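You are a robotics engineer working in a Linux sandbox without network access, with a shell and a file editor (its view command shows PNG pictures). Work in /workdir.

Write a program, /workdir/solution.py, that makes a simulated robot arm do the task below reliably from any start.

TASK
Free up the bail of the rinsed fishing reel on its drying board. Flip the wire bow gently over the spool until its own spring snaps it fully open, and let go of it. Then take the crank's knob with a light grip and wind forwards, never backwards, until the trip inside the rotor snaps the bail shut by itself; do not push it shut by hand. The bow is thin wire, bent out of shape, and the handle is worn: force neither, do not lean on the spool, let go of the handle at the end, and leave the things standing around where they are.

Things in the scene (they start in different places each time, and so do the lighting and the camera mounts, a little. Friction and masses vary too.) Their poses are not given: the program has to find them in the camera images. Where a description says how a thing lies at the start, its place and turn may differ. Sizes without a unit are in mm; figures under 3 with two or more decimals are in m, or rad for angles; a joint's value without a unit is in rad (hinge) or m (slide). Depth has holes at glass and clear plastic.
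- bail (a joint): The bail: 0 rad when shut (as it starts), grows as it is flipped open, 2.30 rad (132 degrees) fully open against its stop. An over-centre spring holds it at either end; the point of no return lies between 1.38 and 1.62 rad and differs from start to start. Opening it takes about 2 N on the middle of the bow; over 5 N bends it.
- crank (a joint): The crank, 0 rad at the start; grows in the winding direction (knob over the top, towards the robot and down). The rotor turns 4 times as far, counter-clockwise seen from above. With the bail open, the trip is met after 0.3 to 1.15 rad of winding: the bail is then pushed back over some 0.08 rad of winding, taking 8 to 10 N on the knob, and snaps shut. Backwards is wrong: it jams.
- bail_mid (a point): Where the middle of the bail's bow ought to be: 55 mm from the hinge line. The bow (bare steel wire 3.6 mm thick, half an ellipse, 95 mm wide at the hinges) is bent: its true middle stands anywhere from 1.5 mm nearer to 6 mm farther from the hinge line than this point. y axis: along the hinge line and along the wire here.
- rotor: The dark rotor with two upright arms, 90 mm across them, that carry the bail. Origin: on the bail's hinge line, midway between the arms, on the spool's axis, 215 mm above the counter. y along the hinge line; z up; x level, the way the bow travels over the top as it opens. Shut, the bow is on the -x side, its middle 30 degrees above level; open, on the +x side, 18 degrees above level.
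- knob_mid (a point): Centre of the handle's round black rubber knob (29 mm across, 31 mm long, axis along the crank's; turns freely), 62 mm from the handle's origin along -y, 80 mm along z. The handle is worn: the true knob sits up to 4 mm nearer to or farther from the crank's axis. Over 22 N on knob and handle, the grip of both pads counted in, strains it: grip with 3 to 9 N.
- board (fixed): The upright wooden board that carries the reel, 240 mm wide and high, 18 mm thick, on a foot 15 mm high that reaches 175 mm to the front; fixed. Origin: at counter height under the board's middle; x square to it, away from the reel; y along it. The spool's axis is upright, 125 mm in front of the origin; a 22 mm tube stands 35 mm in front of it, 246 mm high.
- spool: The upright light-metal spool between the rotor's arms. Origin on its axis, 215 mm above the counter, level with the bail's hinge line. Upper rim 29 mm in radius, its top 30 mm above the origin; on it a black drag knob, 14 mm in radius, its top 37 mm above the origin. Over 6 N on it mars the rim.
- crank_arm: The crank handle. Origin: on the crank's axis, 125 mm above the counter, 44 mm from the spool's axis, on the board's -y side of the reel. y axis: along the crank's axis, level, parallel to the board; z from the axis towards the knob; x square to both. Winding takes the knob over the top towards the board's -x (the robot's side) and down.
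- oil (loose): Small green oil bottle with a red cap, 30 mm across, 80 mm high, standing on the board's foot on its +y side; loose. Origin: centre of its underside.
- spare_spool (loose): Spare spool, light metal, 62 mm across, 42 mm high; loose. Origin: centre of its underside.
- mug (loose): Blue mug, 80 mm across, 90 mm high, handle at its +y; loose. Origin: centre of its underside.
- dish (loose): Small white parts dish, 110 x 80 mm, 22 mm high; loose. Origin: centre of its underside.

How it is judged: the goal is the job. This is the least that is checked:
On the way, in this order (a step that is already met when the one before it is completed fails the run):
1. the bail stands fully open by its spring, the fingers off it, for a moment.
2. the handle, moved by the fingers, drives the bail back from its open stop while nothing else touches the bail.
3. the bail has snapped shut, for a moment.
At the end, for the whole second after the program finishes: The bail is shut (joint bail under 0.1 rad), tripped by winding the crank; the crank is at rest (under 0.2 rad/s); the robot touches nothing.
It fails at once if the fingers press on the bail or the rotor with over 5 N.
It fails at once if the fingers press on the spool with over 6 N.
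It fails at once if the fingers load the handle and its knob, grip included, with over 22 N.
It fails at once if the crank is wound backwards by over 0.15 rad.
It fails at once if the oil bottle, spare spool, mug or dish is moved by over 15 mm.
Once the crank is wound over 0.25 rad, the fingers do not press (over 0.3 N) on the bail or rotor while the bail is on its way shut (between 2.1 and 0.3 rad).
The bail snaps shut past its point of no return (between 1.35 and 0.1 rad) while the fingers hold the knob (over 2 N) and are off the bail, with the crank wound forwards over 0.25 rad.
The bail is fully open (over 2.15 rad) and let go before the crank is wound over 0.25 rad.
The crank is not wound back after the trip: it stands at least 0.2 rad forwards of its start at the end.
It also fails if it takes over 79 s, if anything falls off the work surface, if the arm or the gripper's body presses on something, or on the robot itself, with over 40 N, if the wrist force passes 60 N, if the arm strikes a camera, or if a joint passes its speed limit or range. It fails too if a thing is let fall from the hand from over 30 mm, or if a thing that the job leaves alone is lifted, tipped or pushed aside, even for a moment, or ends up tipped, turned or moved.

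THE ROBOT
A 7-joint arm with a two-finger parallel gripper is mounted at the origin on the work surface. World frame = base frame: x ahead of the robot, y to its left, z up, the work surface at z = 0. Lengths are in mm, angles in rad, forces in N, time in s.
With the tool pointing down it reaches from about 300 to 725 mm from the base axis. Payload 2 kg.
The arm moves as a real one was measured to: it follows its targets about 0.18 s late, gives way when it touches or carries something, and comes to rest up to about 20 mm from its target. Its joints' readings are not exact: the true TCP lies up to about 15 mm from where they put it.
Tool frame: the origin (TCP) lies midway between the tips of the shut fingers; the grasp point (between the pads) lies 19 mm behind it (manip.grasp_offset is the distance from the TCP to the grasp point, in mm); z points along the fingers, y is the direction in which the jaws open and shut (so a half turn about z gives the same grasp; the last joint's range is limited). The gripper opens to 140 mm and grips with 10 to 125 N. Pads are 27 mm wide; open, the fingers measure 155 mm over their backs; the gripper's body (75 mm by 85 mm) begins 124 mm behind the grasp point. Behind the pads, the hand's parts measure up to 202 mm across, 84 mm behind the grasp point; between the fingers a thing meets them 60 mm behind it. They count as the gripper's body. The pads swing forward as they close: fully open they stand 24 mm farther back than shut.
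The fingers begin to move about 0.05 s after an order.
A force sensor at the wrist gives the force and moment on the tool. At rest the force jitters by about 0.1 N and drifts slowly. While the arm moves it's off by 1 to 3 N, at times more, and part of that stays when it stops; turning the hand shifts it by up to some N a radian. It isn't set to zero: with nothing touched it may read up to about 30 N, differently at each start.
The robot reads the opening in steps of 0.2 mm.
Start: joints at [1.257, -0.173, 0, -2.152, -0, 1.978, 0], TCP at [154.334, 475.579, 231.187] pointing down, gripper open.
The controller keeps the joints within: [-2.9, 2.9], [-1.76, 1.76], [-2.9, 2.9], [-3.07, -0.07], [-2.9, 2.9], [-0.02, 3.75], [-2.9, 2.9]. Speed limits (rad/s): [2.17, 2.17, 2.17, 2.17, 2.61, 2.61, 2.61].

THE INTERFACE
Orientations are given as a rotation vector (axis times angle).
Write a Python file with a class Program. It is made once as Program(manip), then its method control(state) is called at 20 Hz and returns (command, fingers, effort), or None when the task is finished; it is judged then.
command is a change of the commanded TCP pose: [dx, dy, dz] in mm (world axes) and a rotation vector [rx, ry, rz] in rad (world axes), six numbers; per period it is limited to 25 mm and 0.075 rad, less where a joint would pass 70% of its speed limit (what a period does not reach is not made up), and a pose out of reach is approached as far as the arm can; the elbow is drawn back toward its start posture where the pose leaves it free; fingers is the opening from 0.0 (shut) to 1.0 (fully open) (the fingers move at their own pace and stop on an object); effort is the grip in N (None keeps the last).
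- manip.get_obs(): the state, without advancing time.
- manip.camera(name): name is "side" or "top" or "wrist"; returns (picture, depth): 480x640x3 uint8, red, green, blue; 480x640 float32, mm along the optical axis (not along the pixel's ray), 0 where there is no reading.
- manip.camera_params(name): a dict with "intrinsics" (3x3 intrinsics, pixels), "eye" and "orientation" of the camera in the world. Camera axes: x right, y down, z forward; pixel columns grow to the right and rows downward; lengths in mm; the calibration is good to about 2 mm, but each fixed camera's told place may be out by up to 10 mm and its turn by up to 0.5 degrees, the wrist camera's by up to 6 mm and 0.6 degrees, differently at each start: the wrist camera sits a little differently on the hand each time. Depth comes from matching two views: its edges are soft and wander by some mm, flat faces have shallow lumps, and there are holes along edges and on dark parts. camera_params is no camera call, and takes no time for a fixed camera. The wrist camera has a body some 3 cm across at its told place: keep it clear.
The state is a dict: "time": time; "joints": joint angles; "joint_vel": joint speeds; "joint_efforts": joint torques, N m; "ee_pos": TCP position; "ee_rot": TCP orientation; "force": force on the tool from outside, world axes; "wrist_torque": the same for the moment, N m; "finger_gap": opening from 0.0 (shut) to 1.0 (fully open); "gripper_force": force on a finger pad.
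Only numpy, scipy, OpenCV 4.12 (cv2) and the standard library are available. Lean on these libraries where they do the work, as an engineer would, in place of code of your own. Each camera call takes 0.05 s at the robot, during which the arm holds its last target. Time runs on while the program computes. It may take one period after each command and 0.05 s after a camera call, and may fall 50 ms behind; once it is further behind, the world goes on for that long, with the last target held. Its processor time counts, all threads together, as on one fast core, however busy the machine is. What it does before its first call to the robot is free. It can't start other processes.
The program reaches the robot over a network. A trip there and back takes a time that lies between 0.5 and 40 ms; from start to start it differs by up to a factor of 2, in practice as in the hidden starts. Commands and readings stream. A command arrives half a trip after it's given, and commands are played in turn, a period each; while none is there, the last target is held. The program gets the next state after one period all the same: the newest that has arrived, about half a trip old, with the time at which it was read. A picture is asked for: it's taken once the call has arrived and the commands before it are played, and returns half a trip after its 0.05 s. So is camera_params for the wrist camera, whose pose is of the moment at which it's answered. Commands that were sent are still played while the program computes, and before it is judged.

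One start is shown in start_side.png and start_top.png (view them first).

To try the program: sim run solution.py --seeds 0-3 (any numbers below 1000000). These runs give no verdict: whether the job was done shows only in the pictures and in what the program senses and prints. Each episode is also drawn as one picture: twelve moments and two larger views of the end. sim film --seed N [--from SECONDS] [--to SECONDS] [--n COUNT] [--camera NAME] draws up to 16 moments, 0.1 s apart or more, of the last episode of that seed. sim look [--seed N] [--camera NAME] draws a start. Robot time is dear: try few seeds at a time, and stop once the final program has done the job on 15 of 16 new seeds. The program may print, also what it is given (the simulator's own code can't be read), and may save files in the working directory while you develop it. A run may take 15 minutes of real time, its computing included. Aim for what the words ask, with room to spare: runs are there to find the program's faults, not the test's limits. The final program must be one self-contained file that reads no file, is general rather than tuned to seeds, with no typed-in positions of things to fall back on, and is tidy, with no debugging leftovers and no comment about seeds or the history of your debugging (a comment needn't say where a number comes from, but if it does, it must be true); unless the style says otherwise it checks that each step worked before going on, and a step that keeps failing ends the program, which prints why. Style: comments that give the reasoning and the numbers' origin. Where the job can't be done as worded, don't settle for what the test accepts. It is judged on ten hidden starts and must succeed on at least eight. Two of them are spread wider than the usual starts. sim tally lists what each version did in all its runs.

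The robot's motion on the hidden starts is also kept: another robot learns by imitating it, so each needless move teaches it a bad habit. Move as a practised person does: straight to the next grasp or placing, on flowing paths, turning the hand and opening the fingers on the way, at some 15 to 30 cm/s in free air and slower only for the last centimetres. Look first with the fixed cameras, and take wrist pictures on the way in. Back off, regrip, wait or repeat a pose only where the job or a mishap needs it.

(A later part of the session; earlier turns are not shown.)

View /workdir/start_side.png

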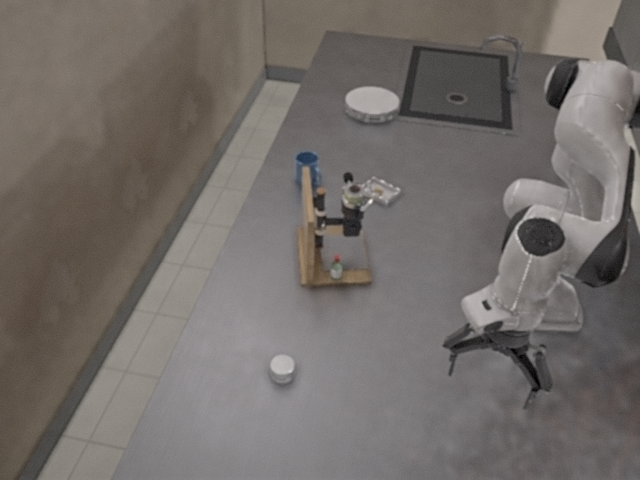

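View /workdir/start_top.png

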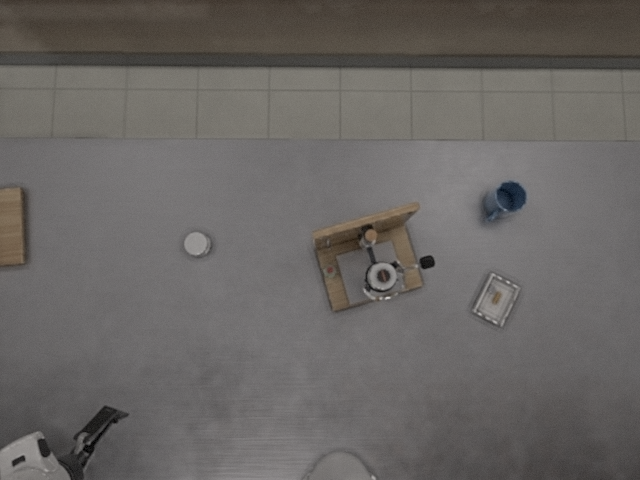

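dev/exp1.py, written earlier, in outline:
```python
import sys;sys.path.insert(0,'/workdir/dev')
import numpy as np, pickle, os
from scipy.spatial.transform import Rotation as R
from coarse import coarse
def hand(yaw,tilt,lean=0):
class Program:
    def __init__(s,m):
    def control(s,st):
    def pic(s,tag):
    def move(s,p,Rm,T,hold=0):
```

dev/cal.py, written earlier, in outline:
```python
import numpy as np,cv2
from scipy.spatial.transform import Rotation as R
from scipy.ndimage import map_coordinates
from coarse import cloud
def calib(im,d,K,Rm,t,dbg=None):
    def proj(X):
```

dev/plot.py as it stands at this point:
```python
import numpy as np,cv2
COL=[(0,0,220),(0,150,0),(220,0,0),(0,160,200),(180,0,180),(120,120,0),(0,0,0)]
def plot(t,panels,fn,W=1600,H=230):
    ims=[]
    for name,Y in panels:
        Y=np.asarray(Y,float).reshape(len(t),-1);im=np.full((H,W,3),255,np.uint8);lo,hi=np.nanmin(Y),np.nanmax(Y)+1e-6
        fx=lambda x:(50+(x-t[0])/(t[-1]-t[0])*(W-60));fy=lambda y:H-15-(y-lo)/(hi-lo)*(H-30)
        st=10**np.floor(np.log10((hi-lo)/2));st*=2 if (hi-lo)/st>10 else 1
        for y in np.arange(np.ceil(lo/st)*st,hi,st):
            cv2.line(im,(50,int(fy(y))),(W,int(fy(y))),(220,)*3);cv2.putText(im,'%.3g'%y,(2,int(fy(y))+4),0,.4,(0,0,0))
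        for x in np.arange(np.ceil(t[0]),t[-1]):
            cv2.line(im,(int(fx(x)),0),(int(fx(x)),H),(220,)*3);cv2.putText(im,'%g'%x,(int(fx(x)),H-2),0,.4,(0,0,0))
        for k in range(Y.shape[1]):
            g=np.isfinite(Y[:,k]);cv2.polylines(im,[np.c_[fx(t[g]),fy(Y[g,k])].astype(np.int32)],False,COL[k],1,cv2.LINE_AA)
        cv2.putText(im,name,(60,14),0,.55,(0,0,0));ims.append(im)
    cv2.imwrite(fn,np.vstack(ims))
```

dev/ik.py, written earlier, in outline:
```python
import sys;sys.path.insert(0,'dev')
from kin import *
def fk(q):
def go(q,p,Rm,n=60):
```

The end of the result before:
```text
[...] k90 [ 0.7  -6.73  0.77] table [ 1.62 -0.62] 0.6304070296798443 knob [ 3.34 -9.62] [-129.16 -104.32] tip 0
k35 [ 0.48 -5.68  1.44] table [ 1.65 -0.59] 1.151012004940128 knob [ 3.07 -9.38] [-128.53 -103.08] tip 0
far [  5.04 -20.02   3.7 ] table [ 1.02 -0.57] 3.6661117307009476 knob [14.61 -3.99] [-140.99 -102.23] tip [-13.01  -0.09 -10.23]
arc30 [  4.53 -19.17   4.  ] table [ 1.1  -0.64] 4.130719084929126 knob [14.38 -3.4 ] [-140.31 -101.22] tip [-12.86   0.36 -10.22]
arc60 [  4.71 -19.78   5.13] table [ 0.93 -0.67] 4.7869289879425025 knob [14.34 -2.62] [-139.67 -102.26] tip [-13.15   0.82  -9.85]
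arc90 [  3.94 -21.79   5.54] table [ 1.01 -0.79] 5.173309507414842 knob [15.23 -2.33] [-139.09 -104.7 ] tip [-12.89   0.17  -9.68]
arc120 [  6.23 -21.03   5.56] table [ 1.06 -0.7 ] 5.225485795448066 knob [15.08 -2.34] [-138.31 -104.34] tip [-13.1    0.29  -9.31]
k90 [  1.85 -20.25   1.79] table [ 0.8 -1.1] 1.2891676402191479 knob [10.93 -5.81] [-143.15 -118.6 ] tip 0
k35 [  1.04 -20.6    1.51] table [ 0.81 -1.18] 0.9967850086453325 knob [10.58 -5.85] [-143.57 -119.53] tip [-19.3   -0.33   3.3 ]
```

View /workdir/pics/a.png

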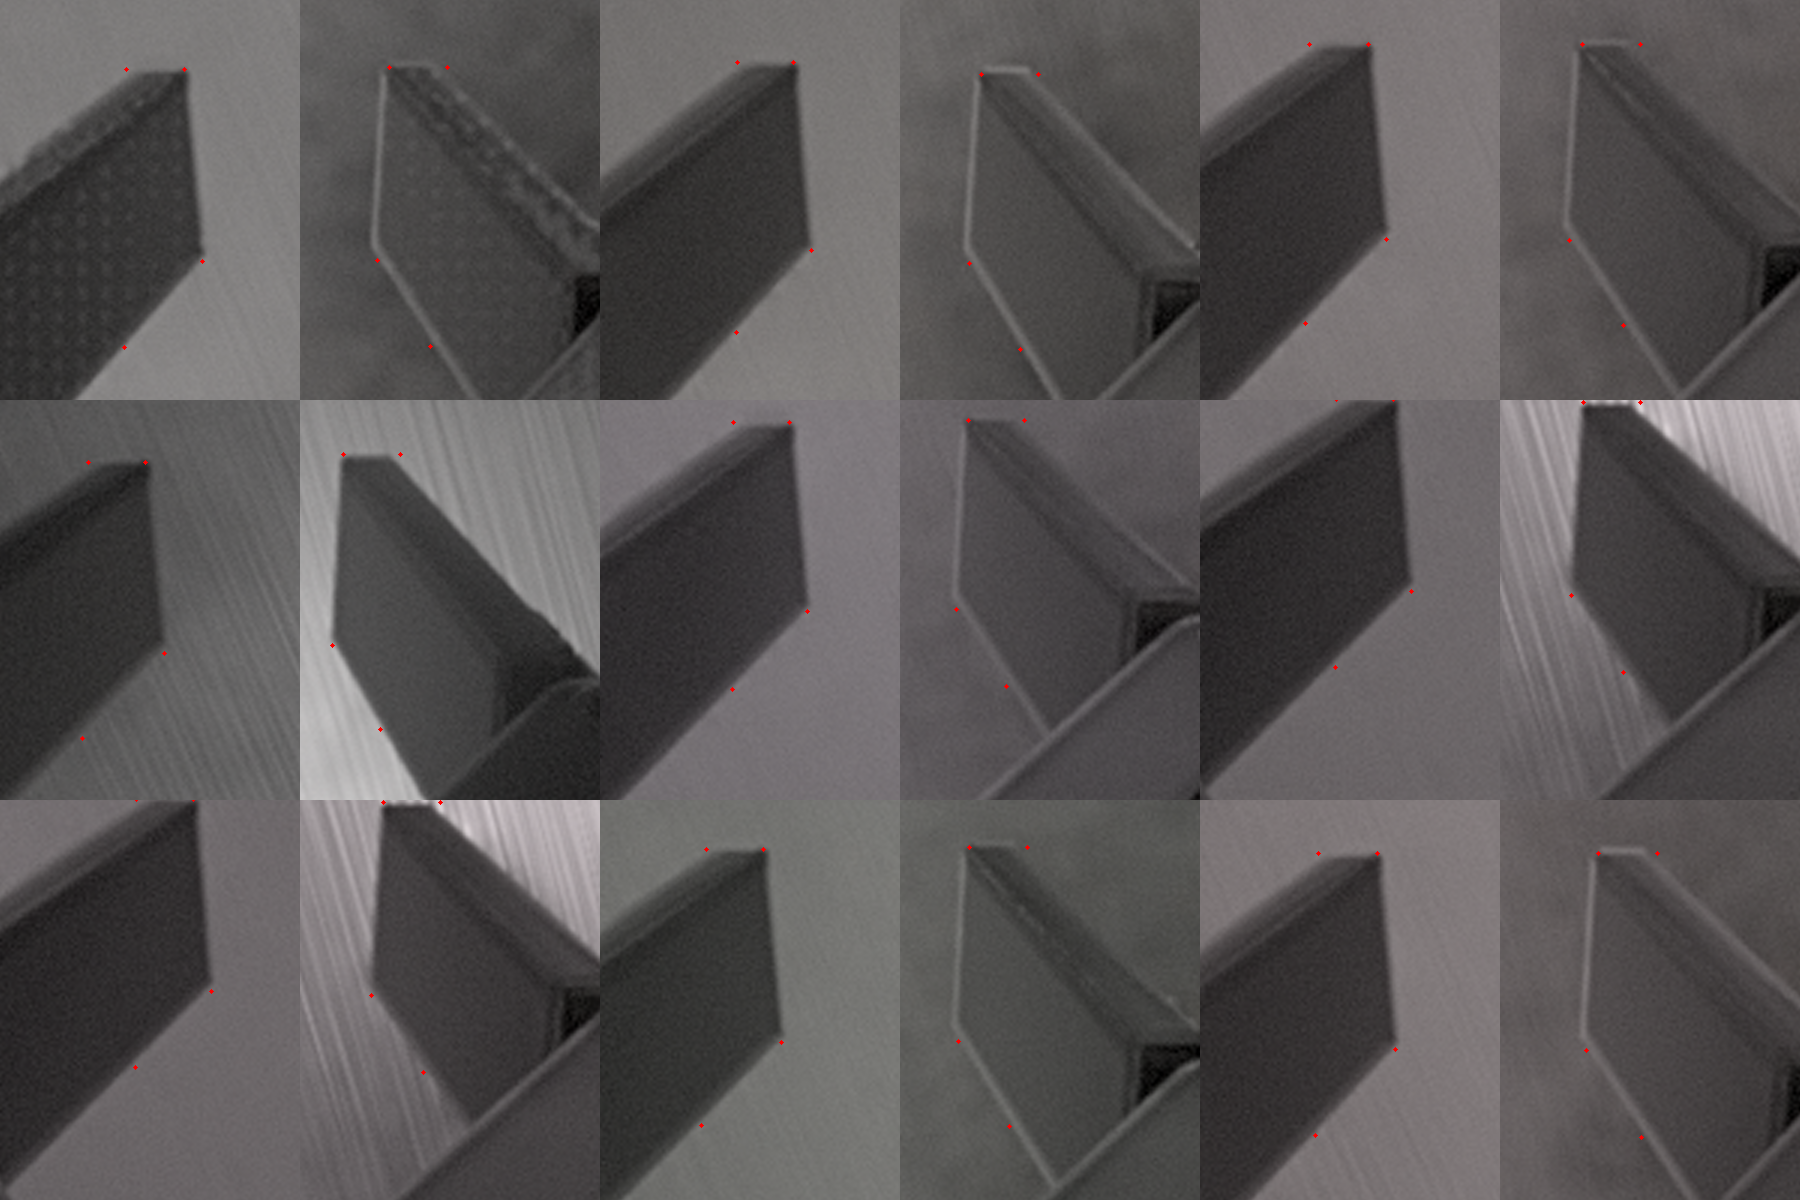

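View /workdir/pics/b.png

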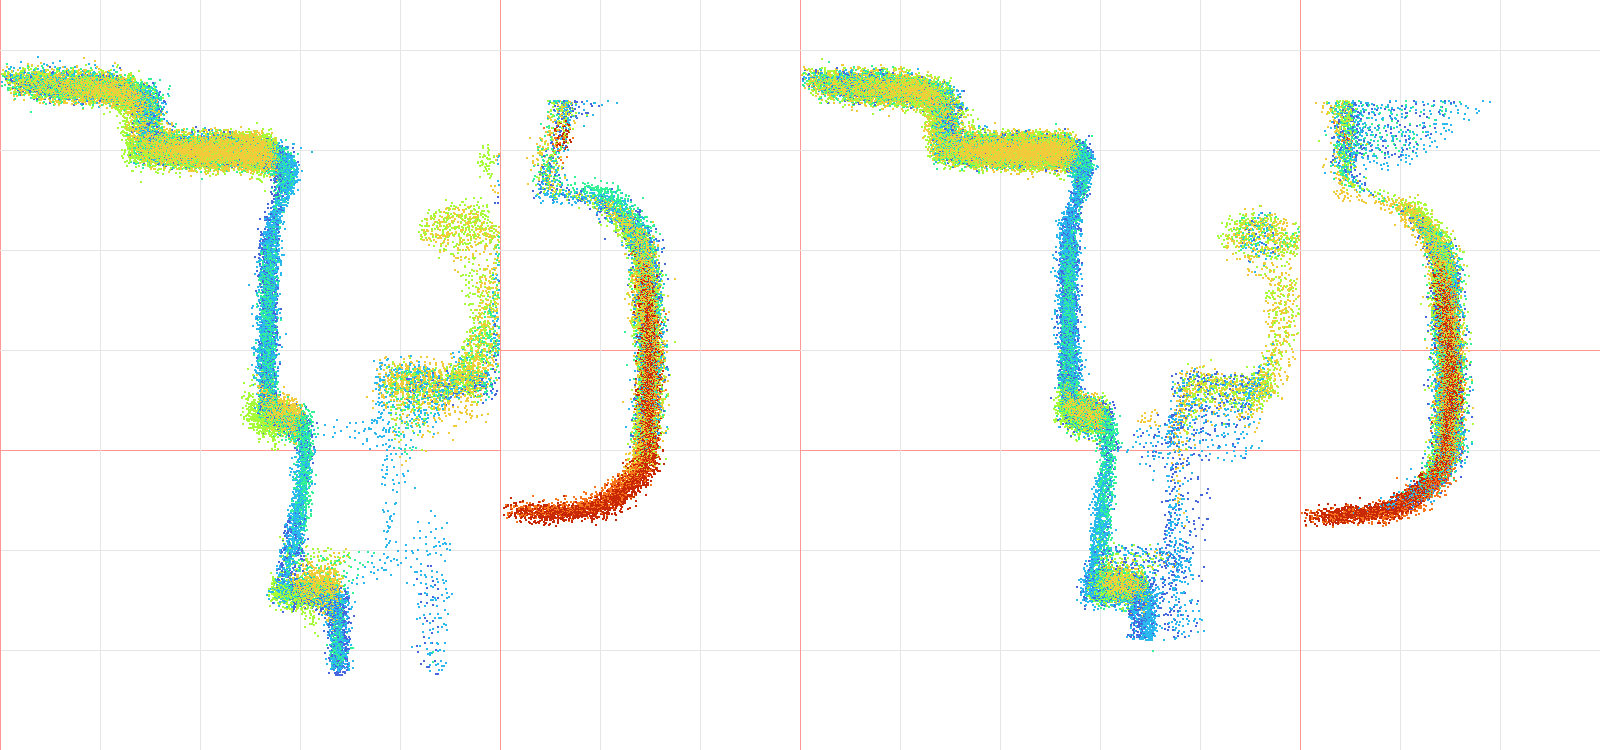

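```bash
cd /workdir; cat > dev/exp2.py <<'E'
import sys;sys.path.insert(0,'/workdir/dev')
from exp1 import *
import exp1
class Program(exp1.Program):
    def run(s):
        s.p=s.st['ee_pos'].copy();s.R=R.from_rotvec(s.st['ee_rot']);s.c={'s':[1]};s.pic('open');s.f=0.
        for i in range(26):
            s.p=s.p+[0,0,-7];yield np.r_[0,0,-7,0,0,0]
            if i in(12,18,24): s.pic('mv')
        yield from s.move(s.p+[0,0,-15],s.R,.3,10);s.pic('rest');F0=s.st['force'].copy();done=False
        for i in range(120):
            s.p=s.p+[0,0,-.7];yield np.r_[0,0,-.7,0,0,0]
            f=s.st['force'][2]-F0[2]
            if f>3 and not done: s.pic('touch');done=True
            if f>8: break
        s.pic('press')
        yield from s.move(s.p+[0,0,40],s.R,.6,4)
E
sim run dev/exp2.py --seeds 2; cat > dev/v6.py <<'E'
import sys;sys.path.insert(0,'dev')
from cal import *
import pickle
from plot import plot
np.set_printoptions(precision=2,suppress=True,linewidth=170)
log,pics,c=pickle.load(open('data/exp1_1.pkl','rb'));p=pics[0];K=p['p']['intrinsics'];Rm,t=mount(p['st'],p['p'])
o=calib(p['im'],p['d'],K,Rm,t);t=t-o.mean(0);print(o)
G=lambda k:np.array([l[k] for l in log]);tt=G('time')
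for p in pics:
    d=p['d'];T=cloud(d,K)[d>0]@Rm.T+t;T=T[(T[:,2]>-8)&(abs(T[:,1])>15)&(abs(T[:,1])<90)&(T[:,0]<0)&(T[:,0]>-120)]
    A=np.c_[T[:,:2],np.ones(len(T))];k=np.ones(len(T),bool)
    for th in(10,3,2): pl=np.linalg.lstsq(A[k],T[k,2],rcond=None)[0];k=abs(A@pl-T[:,2])<th
    print(p['tag'],pl[2],np.degrees(pl[:2]),[(round(p[k]['time'],3),round(p[k]['ee_pos'][2]-pl[2],2)) for k in('st0','st','st2')],p['st']['force'])
print(np.c_[tt,G('cp')[:,2],G('ee_pos')[:,2],G('force')[:,2]-G('force')[40,2],G('gripper_force')][40::4])
from scipy.optimize import least_squares
from scipy import signal
for f in('582','556'):
    log,pics,c=pickle.load(open('data/exp1_%s.pkl'%f,'rb'));tt=G('time');g=np.arange(0,tt[-1],.005);i=np.searchsorted(tt,g,'right')-1
    U=G('cp')[i]-G('cp')[0];Y=G('ee_pos')-G('cp')[0]
    def res(x):
        b,a=signal.bilinear([x[1]**2],[1,2*x[2]*x[1],x[1]**2],200);y=signal.lfilter(b,a,U,axis=0)
        e=Y-np.stack([np.interp(tt-x[0],g,y[:,k]) for k in range(3)],1);return np.diff(e,axis=0).ravel()
    r=least_squares(res,[.08,10,.7],loss='soft_l1',f_scale=.3);print(r.x,r.x[0]+2*r.x[2]/r.x[1],np.std(r.fun))
E
python3 dev/v6.py
```

```text
seed 2: ran (7.72 s)
  peaks (forces smoothed over 0.04 s; joint_speed as a share of its limit): {'wrist_N': 10.48, 'joint_speed': 0.15}
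seed 2 drawn, picture: /workdir/pics/film_11_2.png
1 run
[[ 3.5  -0.83 -1.25]
 [ 4.25 -1.24 -4.25]]
open 225.44607295236918 [-1.39 -0.33] [(0.0, np.float64(2.41)), (0.067, np.float64(2.41)), (0.1, np.float64(2.41))] [ -0.4   -2.85 -11.68]
mv 161.0627147399121 [-1.78 -0.29] [(0.75, np.float64(7.42)), (0.833, np.float64(-4.81)), (0.867, np.float64(-9.52))] [ -0.38  -3.46 -11.61]
mv 120.20257618293219 [-1.7  -0.22] [(1.167, np.float64(5.76)), (1.25, np.float64(-3.26)), (1.275, np.float64(-6.4))] [ -0.29  -3.08 -11.48]
mv 78.16523727316066 [-1.68 -0.2 ] [(1.575, np.float64(6.1)), (1.658, np.float64(-3.38)), (1.692, np.float64(-7.64))] [ -0.66  -3.27 -11.6 ]
rest 28.50147414951816 [-2.05 -0.16] [(2.542, np.float64(2.58)), (2.625, np.float64(2.59)), (2.658, np.float64(2.59))] [ -0.44  -3.09 -11.6 ]
touch 3.679920353143376 [-1.93 -0.14] [(4.808, np.float64(2.55)), (4.892, np.float64(2.58)), (4.925, np.float64(2.58))] [-0.52 -5.25 -6.67]
press 3.6406083262296263 [-1.91 -0.14] [(5.475, np.float64(2.52)), (5.558, np.float64(2.5)), (5.592, np.float64(2.49))] [-0.95 -5.97 -2.04]
[[ 2.44 30.86 31.05  0.    0.  ]
 [ 2.76 28.76 31.09 -0.29  0.  ]
 [ 2.96 25.96 31.11 -0.36  0.  ]
 [ 3.16 23.16 29.54 -0.12  0.  ]
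 [ 3.36 20.36 26.41 -0.12  0.  ]
 [ 3.56 17.56 23.37 -0.36  0.  ]
 [ 3.76 14.76 20.58 -0.17  0.  ]
 [ 3.96 11.96 17.82 -0.17  0.  ]
 [ 4.16  9.16 15.01 -0.03  0.  ]
 [ 4.36  6.36 12.2  -0.19  0.  ]
 [ 4.56  3.56  9.4  -0.11  0.  ]
 [ 4.76  0.76  6.59 -0.23  0.  ]
 [ 5.08 -2.04  6.25  4.43  2.28]
 [ 5.28 -4.84  6.22  5.58  2.9 ]
 [ 5.47 -6.15  6.16  8.18  4.21]
 [ 5.79  8.1   6.13  9.55  4.98]
 [ 5.99 26.81  6.39  0.32  0.36]
 [ 6.19 33.06 11.85 -0.7   0.  ]]
[0.13 9.15 0.5 ] 0.24008413844875537 0.3931222051227054
[0.13 9.08 0.46] 0.2313938852851774 0.4698540074663163
```

```bash
cd /workdir; cat > dev/ik2.py <<'E'
import sys;sys.path.insert(0,'dev')
from ik import *
import pickle,itertools
np.set_printoptions(precision=2,suppress=True,linewidth=170);r=np.radians
def step(q,p,Rm,k,W):
    for it in range(2):
        pc,Rc,J=fk(q);e=np.r_[(p-pc)/1000,R.from_matrix(Rm@Rc.T).as_rotvec()]
        Ji=np.linalg.pinv(J,1e-3);q=q+Ji@e+(k*(np.eye(7)-Ji@J)@(W*(q0-q)) if it==0 else 0)
    return q
if __name__=='__main__':
  for f in('582','556'):
    log,pics,c=pickle.load(open('data/exp1_%s.pkl'%f,'rb'))
    print(np.array([l['joints'] for l in log])[[30,60,130,200,230,260,-1]])
    for k,W in((0,1),(.02,1),(.05,np.eye(7)[2]),(.1,np.eye(7)[2]),(.2,np.eye(7)[2]),(.4,np.eye(7)[2])):
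        q=q0;E=[]
        for i,l in enumerate(log[:-5]):
            q=step(q,l['cp'],R.from_rotvec(l['cr']).as_matrix(),k,W);E.append(q-log[i+4]['joints'])
        print(k,W,np.std(E,0),np.mean(E,0))
E
python3 dev/ik2.py
```

```text
[[ 1.01 -0.27 -0.08 -2.18 -0.35  1.85  0.07]
 [ 0.7  -0.17 -0.1  -2.08 -0.65  1.86  0.14]
 [ 0.47 -0.13 -0.05 -2.05 -0.48  1.99 -0.04]
 [ 0.08  0.18 -0.11 -1.58  0.12  1.73 -0.79]
 [-0.17 -0.04 -0.2  -1.93  0.43  1.83 -1.74]
 [-0.21 -0.03 -0.12 -2.04  0.46  1.94 -1.76]
 [-0.25 -0.03 -0.07 -2.04  0.46  1.94 -1.76]]
0 1 [0.21 0.03 0.21 0.04 0.05 0.04 0.04] [ 0.37 -0.01 -0.37 -0.   -0.01 -0.    0.  ]
0.02 1 [0.25 0.04 0.24 0.04 0.05 0.04 0.04] [ 0.4  -0.01 -0.4  -0.   -0.01 -0.    0.  ]
0.05 [0. 0. 1. 0. 0. 0. 0.] [0.04 0.03 0.04 0.04 0.02 0.03 0.03] [-0.01 -0.01  0.   -0.    0.   -0.   -0.01]
0.1 [0. 0. 1. 0. 0. 0. 0.] [0.04 0.03 0.05 0.04 0.02 0.03 0.03] [-0.05 -0.01  0.05 -0.    0.01  0.   -0.01]
0.2 [0. 0. 1. 0. 0. 0. 0.] [0.05 0.03 0.05 0.04 0.02 0.03 0.03] [-0.08 -0.01  0.07 -0.    0.01  0.   -0.01]
0.4 [0. 0. 1. 0. 0. 0. 0.] [0.05 0.03 0.05 0.04 0.02 0.03 0.03] [-0.09 -0.01  0.09 -0.    0.01  0.   -0.01]
[[ 1.06 -0.73 -0.34 -2.58 -0.32  2.15 -0.99]
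 [ 0.97 -0.83 -0.93 -2.42 -0.21  2.25 -2.35]
 [ 0.58 -0.38 -0.5  -2.29  0.19  2.23 -2.55]
 [ 0.36  0.25 -0.11 -1.47  0.03  1.64 -2.25]
 [-0.12  0.53 -0.07 -1.12  0.4   1.38 -2.21]
 [-0.16  0.49  0.03 -1.29  0.36  1.51 -2.2 ]
 [-0.21  0.49  0.1  -1.3   0.33  1.52 -2.19]]
0 1 [0.96 0.44 0.8  0.06 0.21 0.08 0.17] [ 1.32 -0.7  -1.07  0.01 -0.55 -0.05  0.35]
0.02 1 [0.93 0.6  0.63 0.05 0.33 0.06 0.21] [ 1.3  -0.83 -0.91  0.02 -0.71 -0.11  0.44]
0.05 [0. 0. 1. 0. 0. 0. 0.] [0.06 0.05 0.05 0.05 0.07 0.03 0.06] [ 0.04 -0.04 -0.04 -0.01 -0.04  0.    0.03]
0.1 [0. 0. 1. 0. 0. 0. 0.] [0.21 0.07 0.2  0.05 0.13 0.04 0.1 ] [-0.16  0.02  0.15 -0.01  0.08 -0.   -0.06]
0.2 [0. 0. 1. 0. 0. 0. 0.] [0.32 0.12 0.29 0.05 0.24 0.06 0.18] [-0.27  0.05  0.24 -0.    0.15 -0.02 -0.12]
0.4 [0. 0. 1. 0. 0. 0. 0.] [0.37 0.13 0.33 0.05 0.29 0.07 0.22] [-0.32  0.06  0.28 -0.    0.18 -0.02 -0.14]
```

```bash
cd /workdir; cat > dev/ik3.py <<'E'
import sys;sys.path.insert(0,'dev')
from ik2 import *
from multiprocessing import Pool
W=np.eye(7)[2];VL=np.array([2.17]*4+[2.61]*3)
def seg(q,p,Rm,n):
    p0,R0,_=fk(q);w=R.from_matrix(Rm@R0.T).as_rotvec();Q=[q]
    for i in range(1,n+1):
        u=i/n;u=u*u*(3-2*u);Q.append(step(Q[-1],p0+u*(p-p0),R.from_rotvec(u*w).as_matrix()@R0,.05,W))
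    Q=np.array(Q);m=np.minimum(Q-LO,HI-Q).min(0)
    return Q[-1],m,(abs(np.diff(Q,axis=0))*20/VL).max()
def bail(a):
    s,yaw,t=a;u=np.array([np.cos(r(yaw)),np.sin(r(yaw)),0]);O=np.r_[s,215]
    P=lambda e,rad:O+rad*(-np.cos(r(e))*u+[0,0,np.sin(r(e))])
    H=hand(r(yaw),r(t));q,m1,v1=seg(q0,P(15,50)-70*H[:,2],H,50);q,m2,v2=seg(q,P(15,50),H,25);q,m3,v3=seg(q,P(120,50),hand(r(yaw),r(-10)),60)
    m=np.min([m1,m2,m3],0);return m.min(),m.argmin()+1,max(v1,v2,v3)
def crank(a):
    s,yaw,t,lean=a;Rb=R.from_rotvec([0,0,r(yaw)]);q,_,_=seg(q0,np.r_[s,280],hand(r(yaw),0),60);M=[];V=[]
    for c,tt,n in((0,0,30),(45,t*.7,20),(95,t,20)):
        H=hand(r(yaw),r(tt),r(lean));q,m,v=seg(q,np.r_[s,125]+Rb.apply([-80*np.sin(r(c)),-106,80*np.cos(r(c))])+19*H[:,2],H,n);M.append(m);V.append(v)
    m=np.min(M,0);return m.min(),m.argmin()+1,max(V)
S=[(470,-60),(470,60),(470,170),(540,-60),(540,60),(540,170),(620,-60),(620,170)]
with Pool(4) as P:
    print(S)
    for t in(30,35,40):
        for yaw in(-70,-35,0,35,55,70):
            print('bail',t,'%4d'%yaw,' | '.join('%5.2f j%d %.1f'%x for x in P.map(bail,[(s,yaw,t) for s in S])))
    for t,lean in itertools.product((20,30,40),(0,20,40)):
        for yaw in(-32,0,32):
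            print('crank',t,'%2d %4d'%(lean,yaw),' | '.join('%5.2f j%d %.1f'%x for x in P.map(crank,[(s,yaw,t,lean) for s in S])))
E
python3 dev/ik3.py
```

```text
[(470, -60), (470, 60), (470, 170), (540, -60), (540, 60), (540, 170), (620, -60), (620, 170)]
bail 30  -70  0.62 j4 0.2 |  0.79 j4 0.2 |  0.92 j4 0.2 |  0.76 j4 0.2 |  0.88 j4 0.2 |  0.92 j4 0.2 |  0.82 j4 0.2 |  0.92 j4 0.3
bail 30  -35  0.27 j4 0.3 |  0.39 j4 0.2 |  0.59 j4 0.2 |  0.44 j4 0.2 |  0.55 j4 0.2 |  0.74 j4 0.2 |  0.61 j4 0.3 |  0.89 j4 0.2
bail 30    0  0.17 j4 0.4 |  0.15 j4 0.3 |  0.26 j4 0.2 |  0.32 j4 0.3 |  0.31 j4 0.3 |  0.41 j4 0.3 |  0.43 j4 0.3 |  0.61 j4 0.4
bail 30   35  0.24 j4 0.5 |  0.25 j4 0.4 |  0.21 j4 0.4 |  0.31 j4 0.5 |  0.34 j4 0.5 |  0.38 j4 0.4 |  0.40 j4 0.6 |  0.52 j4 0.4
bail 30   55  0.20 j2 0.6 |  0.29 j4 0.6 |  0.33 j4 0.5 |  0.34 j4 0.6 |  0.37 j4 0.6 |  0.43 j4 0.5 |  0.41 j4 0.6 |  0.18 j7 0.6
bail 30   70  0.12 j2 0.7 |  0.33 j4 0.6 |  0.37 j7 0.6 |  0.26 j7 0.7 |  0.34 j7 0.7 |  0.17 j7 0.6 |  0.18 j7 0.7 |  0.12 j7 0.7
bail 35  -70  0.61 j4 0.2 |  0.79 j4 0.2 |  0.92 j4 0.2 |  0.77 j4 0.2 |  0.89 j4 0.2 |  0.92 j4 0.2 |  0.83 j4 0.2 |  0.92 j4 0.3
bail 35  -35  0.21 j4 0.3 |  0.35 j4 0.2 |  0.56 j4 0.2 |  0.38 j4 0.3 |  0.51 j4 0.2 |  0.71 j4 0.2 |  0.57 j4 0.3 |  0.88 j4 0.3
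bail 35    0  0.10 j4 0.5 |  0.07 j4 0.3 |  0.19 j4 0.3 |  0.23 j4 0.4 |  0.23 j4 0.3 |  0.34 j4 0.3 |  0.36 j4 0.4 |  0.52 j4 0.4
bail 35   35  0.09 j2 0.6 |  0.17 j4 0.5 |  0.13 j4 0.4 |  0.25 j4 0.5 |  0.27 j4 0.5 |  0.30 j4 0.4 |  0.33 j4 0.5 |  0.44 j4 0.4
bail 35   55  0.02 j2 0.6 |  0.23 j4 0.6 |  0.25 j4 0.5 |  0.28 j4 0.7 |  0.31 j4 0.6 |  0.35 j4 0.5 |  0.36 j4 0.7 |  0.28 j7 0.6
bail 35   70 -0.04 j2 0.7 |  0.27 j4 0.7 |  0.30 j4 0.6 |  0.11 j2 0.7 |  0.34 j7 0.7 |  0.26 j7 0.6 |  0.13 j2 0.7 |  0.13 j1 0.7
bail 40  -70  0.60 j4 0.2 |  0.80 j4 0.2 |  0.92 j4 0.2 |  0.78 j4 0.2 |  0.90 j4 0.2 |  0.92 j4 0.2 |  0.84 j4 0.2 |  0.92 j4 0.3
bail 40  -35  0.15 j4 0.3 |  0.31 j4 0.2 |  0.55 j4 0.2 |  0.33 j4 0.3 |  0.47 j4 0.2 |  0.68 j4 0.2 |  0.51 j4 0.3 |  0.87 j4 0.3
bail 40    0  0.01 j2 0.5 | -0.01 j4 0.4 |  0.12 j4 0.3 |  0.14 j4 0.4 |  0.14 j4 0.3 |  0.26 j4 0.3 |  0.27 j4 0.4 |  0.43 j4 0.4
bail 40   35 -0.10 j2 0.7 |  0.09 j4 0.5 |  0.05 j4 0.4 |  0.18 j4 0.6 |  0.19 j4 0.5 |  0.21 j4 0.4 |  0.27 j4 0.6 |  0.35 j4 0.4
bail 40   55 -0.16 j2 0.7 |  0.16 j4 0.6 |  0.17 j4 0.5 |  0.16 j2 0.7 |  0.24 j4 0.6 |  0.27 j4 0.6 |  0.30 j4 0.7 |  0.36 j7 0.6
bail 40   70 -0.20 j2 0.7 |  0.21 j4 0.7 |  0.24 j4 0.6 | -0.03 j2 0.7 |  0.29 j4 0.7 |  0.32 j7 0.7 |  0.02 j2 0.8 |  0.13 j1 0.7
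crank 20  0  -32 -0.05 j4 0.3 | -0.03 j4 0.3 |  0.12 j4 0.2 |  0.16 j4 0.3 |  0.17 j4 0.3 |  0.30 j4 0.2 |  0.40 j4 0.4 |  0.53 j4 0.3
crank 20  0    0  0.15 j4 0.3 |  0.02 j4 0.3 |  0.04 j4 0.3 |  0.34 j4 0.3 |  0.23 j4 0.3 |  0.24 j4 0.3 |  0.57 j4 0.4 |  0.48 j4 0.4
crank 20  0   32 -0.13 j7 0.2 |  0.20 j7 0.3 |  0.27 j4 0.3 | -0.09 j7 0.3 |  0.15 j7 0.3 |  0.44 j7 0.3 |  0.01 j7 0.3 |  0.45 j7 0.4
crank 20 20  -32 -0.09 j4 0.3 | -0.24 j4 0.3 | -0.19 j4 0.3 |  0.11 j4 0.3 | -0.02 j4 0.3 |  0.01 j4 0.3 |  0.35 j4 0.3 |  0.24 j4 0.4
crank 20 20    0  0.15 j7 0.3 |  0.17 j4 0.3 |  0.05 j4 0.3 |  0.17 j7 0.3 |  0.37 j7 0.3 |  0.29 j4 0.3 |  0.25 j7 0.4 |  0.54 j4 0.4
crank 20 20   32 -0.24 j7 0.3 | -0.09 j7 0.3 |  0.07 j7 0.3 | -0.16 j7 0.3 | -0.04 j7 0.3 |  0.09 j7 0.3 | -0.04 j7 3.4 |  0.16 j7 0.5
crank 20 40  -32  0.06 j4 0.4 | -0.24 j4 0.3 | -0.35 j4 0.4 |  0.18 j7 0.4 |  0.06 j4 0.4 | -0.03 j7 1.8 |  0.19 j7 0.4 |  0.14 j7 0.5
crank 20 40    0 -0.10 j7 0.4 |  0.00 j7 0.4 |  0.13 j7 0.4 | -0.03 j7 0.3 |  0.04 j7 0.4 |  0.11 j7 0.4 |  0.07 j7 0.4 |  0.17 j7 0.3
crank 20 40   32 -0.26 j7 0.5 | -0.18 j7 0.4 | -0.10 j7 0.3 | -153.66 j4 662.9 | -0.10 j7 0.4 | -0.03 j7 0.3 | -131.35 j4 769.7 | -0.81 j4 8.0
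crank 30  0  -32 -0.20 j4 0.4 | -0.14 j4 0.3 |  0.07 j4 0.3 |  0.02 j4 0.4 |  0.08 j4 0.4 |  0.25 j4 0.3 |  0.31 j4 0.4 |  0.47 j4 0.3
crank 30  0    0  0.00 j4 0.4 | -0.14 j4 0.4 | -0.12 j4 0.4 |  0.21 j4 0.4 |  0.07 j4 0.4 |  0.09 j4 0.4 |  0.24 j7 0.5 |  0.35 j4 0.5
crank 30  0   32 -0.46 j7 0.3 | -0.14 j7 0.3 |  0.15 j4 0.4 | -0.42 j7 0.3 | -0.25 j7 0.4 | -0.03 j7 0.4 | -0.31 j7 0.4 | -0.00 j7 0.5
crank 30 20  -32 -0.26 j4 0.4 | -0.40 j4 0.4 | -0.28 j4 0.3 | -0.03 j4 0.4 | -0.15 j4 0.4 | -0.08 j4 0.3 |  0.20 j7 0.7 |  0.15 j4 0.6
crank 30 20    0 -0.13 j7 0.4 |  0.04 j4 0.4 | -0.09 j4 0.4 | -0.14 j7 0.4 |  0.03 j7 0.4 |  0.19 j7 0.4 | -0.07 j7 0.5 |  0.13 j7 0.5
crank 30 20   32 -0.46 j7 0.3 | -0.35 j7 0.3 | -0.22 j7 0.4 | -0.37 j7 0.4 | -0.29 j7 0.4 | -0.19 j7 0.4 | -0.25 j7 3.4 | -0.11 j7 0.6
crank 30 40  -32 -0.05 j4 0.4 | -0.39 j4 0.3 | -0.41 j4 0.9 | -0.13 j7 0.4 | -0.25 j7 0.7 | -0.19 j6 1.0 | -0.15 j7 0.4 | -0.42 j7 0.6
crank 30 40    0 -0.33 j7 0.4 | -0.25 j7 0.4 | -0.14 j7 0.4 | -0.26 j7 0.4 | -0.22 j7 0.4 | -0.17 j7 0.4 | -0.16 j7 0.5 | -0.12 j7 0.4
crank 30 40   32 -0.43 j7 0.5 | -0.38 j7 0.4 | -0.32 j7 0.3 | -24.68 j3 197.0 | -0.29 j7 0.4 | -0.24 j7 0.4 | -198.61 j4 769.7 | -0.94 j4 8.0
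crank 40  0  -32 -0.34 j4 0.5 | -0.22 j4 0.4 |  0.05 j4 0.3 | -0.09 j4 0.7 |  0.02 j4 0.4 |  0.22 j4 0.4 |  0.30 j4 1.0 |  0.44 j4 0.4
crank 40  0    0 -0.11 j4 0.5 | -0.27 j4 0.5 | -0.25 j4 0.5 |  0.09 j4 0.7 | -0.05 j4 0.5 | -0.04 j4 0.7 | -0.68 j7 1.1 |  0.21 j6 2.7
crank 40  0   32 -0.77 j7 0.4 | -0.53 j7 0.4 | -0.00 j7 0.5 | -0.73 j7 0.4 | -0.68 j7 0.5 | -0.66 j7 0.7 | -0.62 j7 0.5 | -0.57 j7 0.6
crank 40 20  -32 -0.39 j4 0.5 | -0.63 j4 8.4 | -0.33 j4 0.4 | -0.16 j4 0.7 | -0.22 j4 0.5 | -0.14 j4 0.7 | -0.04 j6 3.8 |  0.09 j4 0.9
crank 40 20    0 -0.45 j7 0.4 | -0.07 j4 0.5 | -0.22 j4 0.5 | -0.48 j7 0.5 | -0.44 j7 0.5 | -0.69 j7 1.4 | -0.43 j7 0.6 | -0.50 j7 0.7
crank 40 20   32 -0.68 j7 0.3 | -0.61 j7 0.4 | -0.53 j7 0.4 | -0.59 j7 0.4 | -0.55 j7 0.5 | -0.50 j7 0.5 | -0.46 j7 3.4 | -0.41 j7 0.6
crank 40 40  -32 -0.19 j7 0.4 | -0.53 j4 1.8 | -0.87 j6 2.1 | -0.50 j7 0.4 | -0.74 j7 1.7 | -0.59 j6 0.9 | -0.51 j7 0.4 | -0.89 j7 0.7
crank 40 40    0 -0.57 j7 0.4 | -0.52 j7 0.4 | -0.46 j7 0.4 | -0.50 j7 0.4 | -0.50 j7 0.4 | -0.49 j7 0.4 | -0.41 j7 0.5 | -0.44 j7 0.5
crank 40 40   32 -0.60 j7 0.5 | -0.59 j7 0.4 | -0.55 j7 0.4 | -67.82 j5 542.1 | -0.49 j7 0.5 | -0.47 j7 0.5 | -152.95 j5 769.7 | -1.04 j4 8.0
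```

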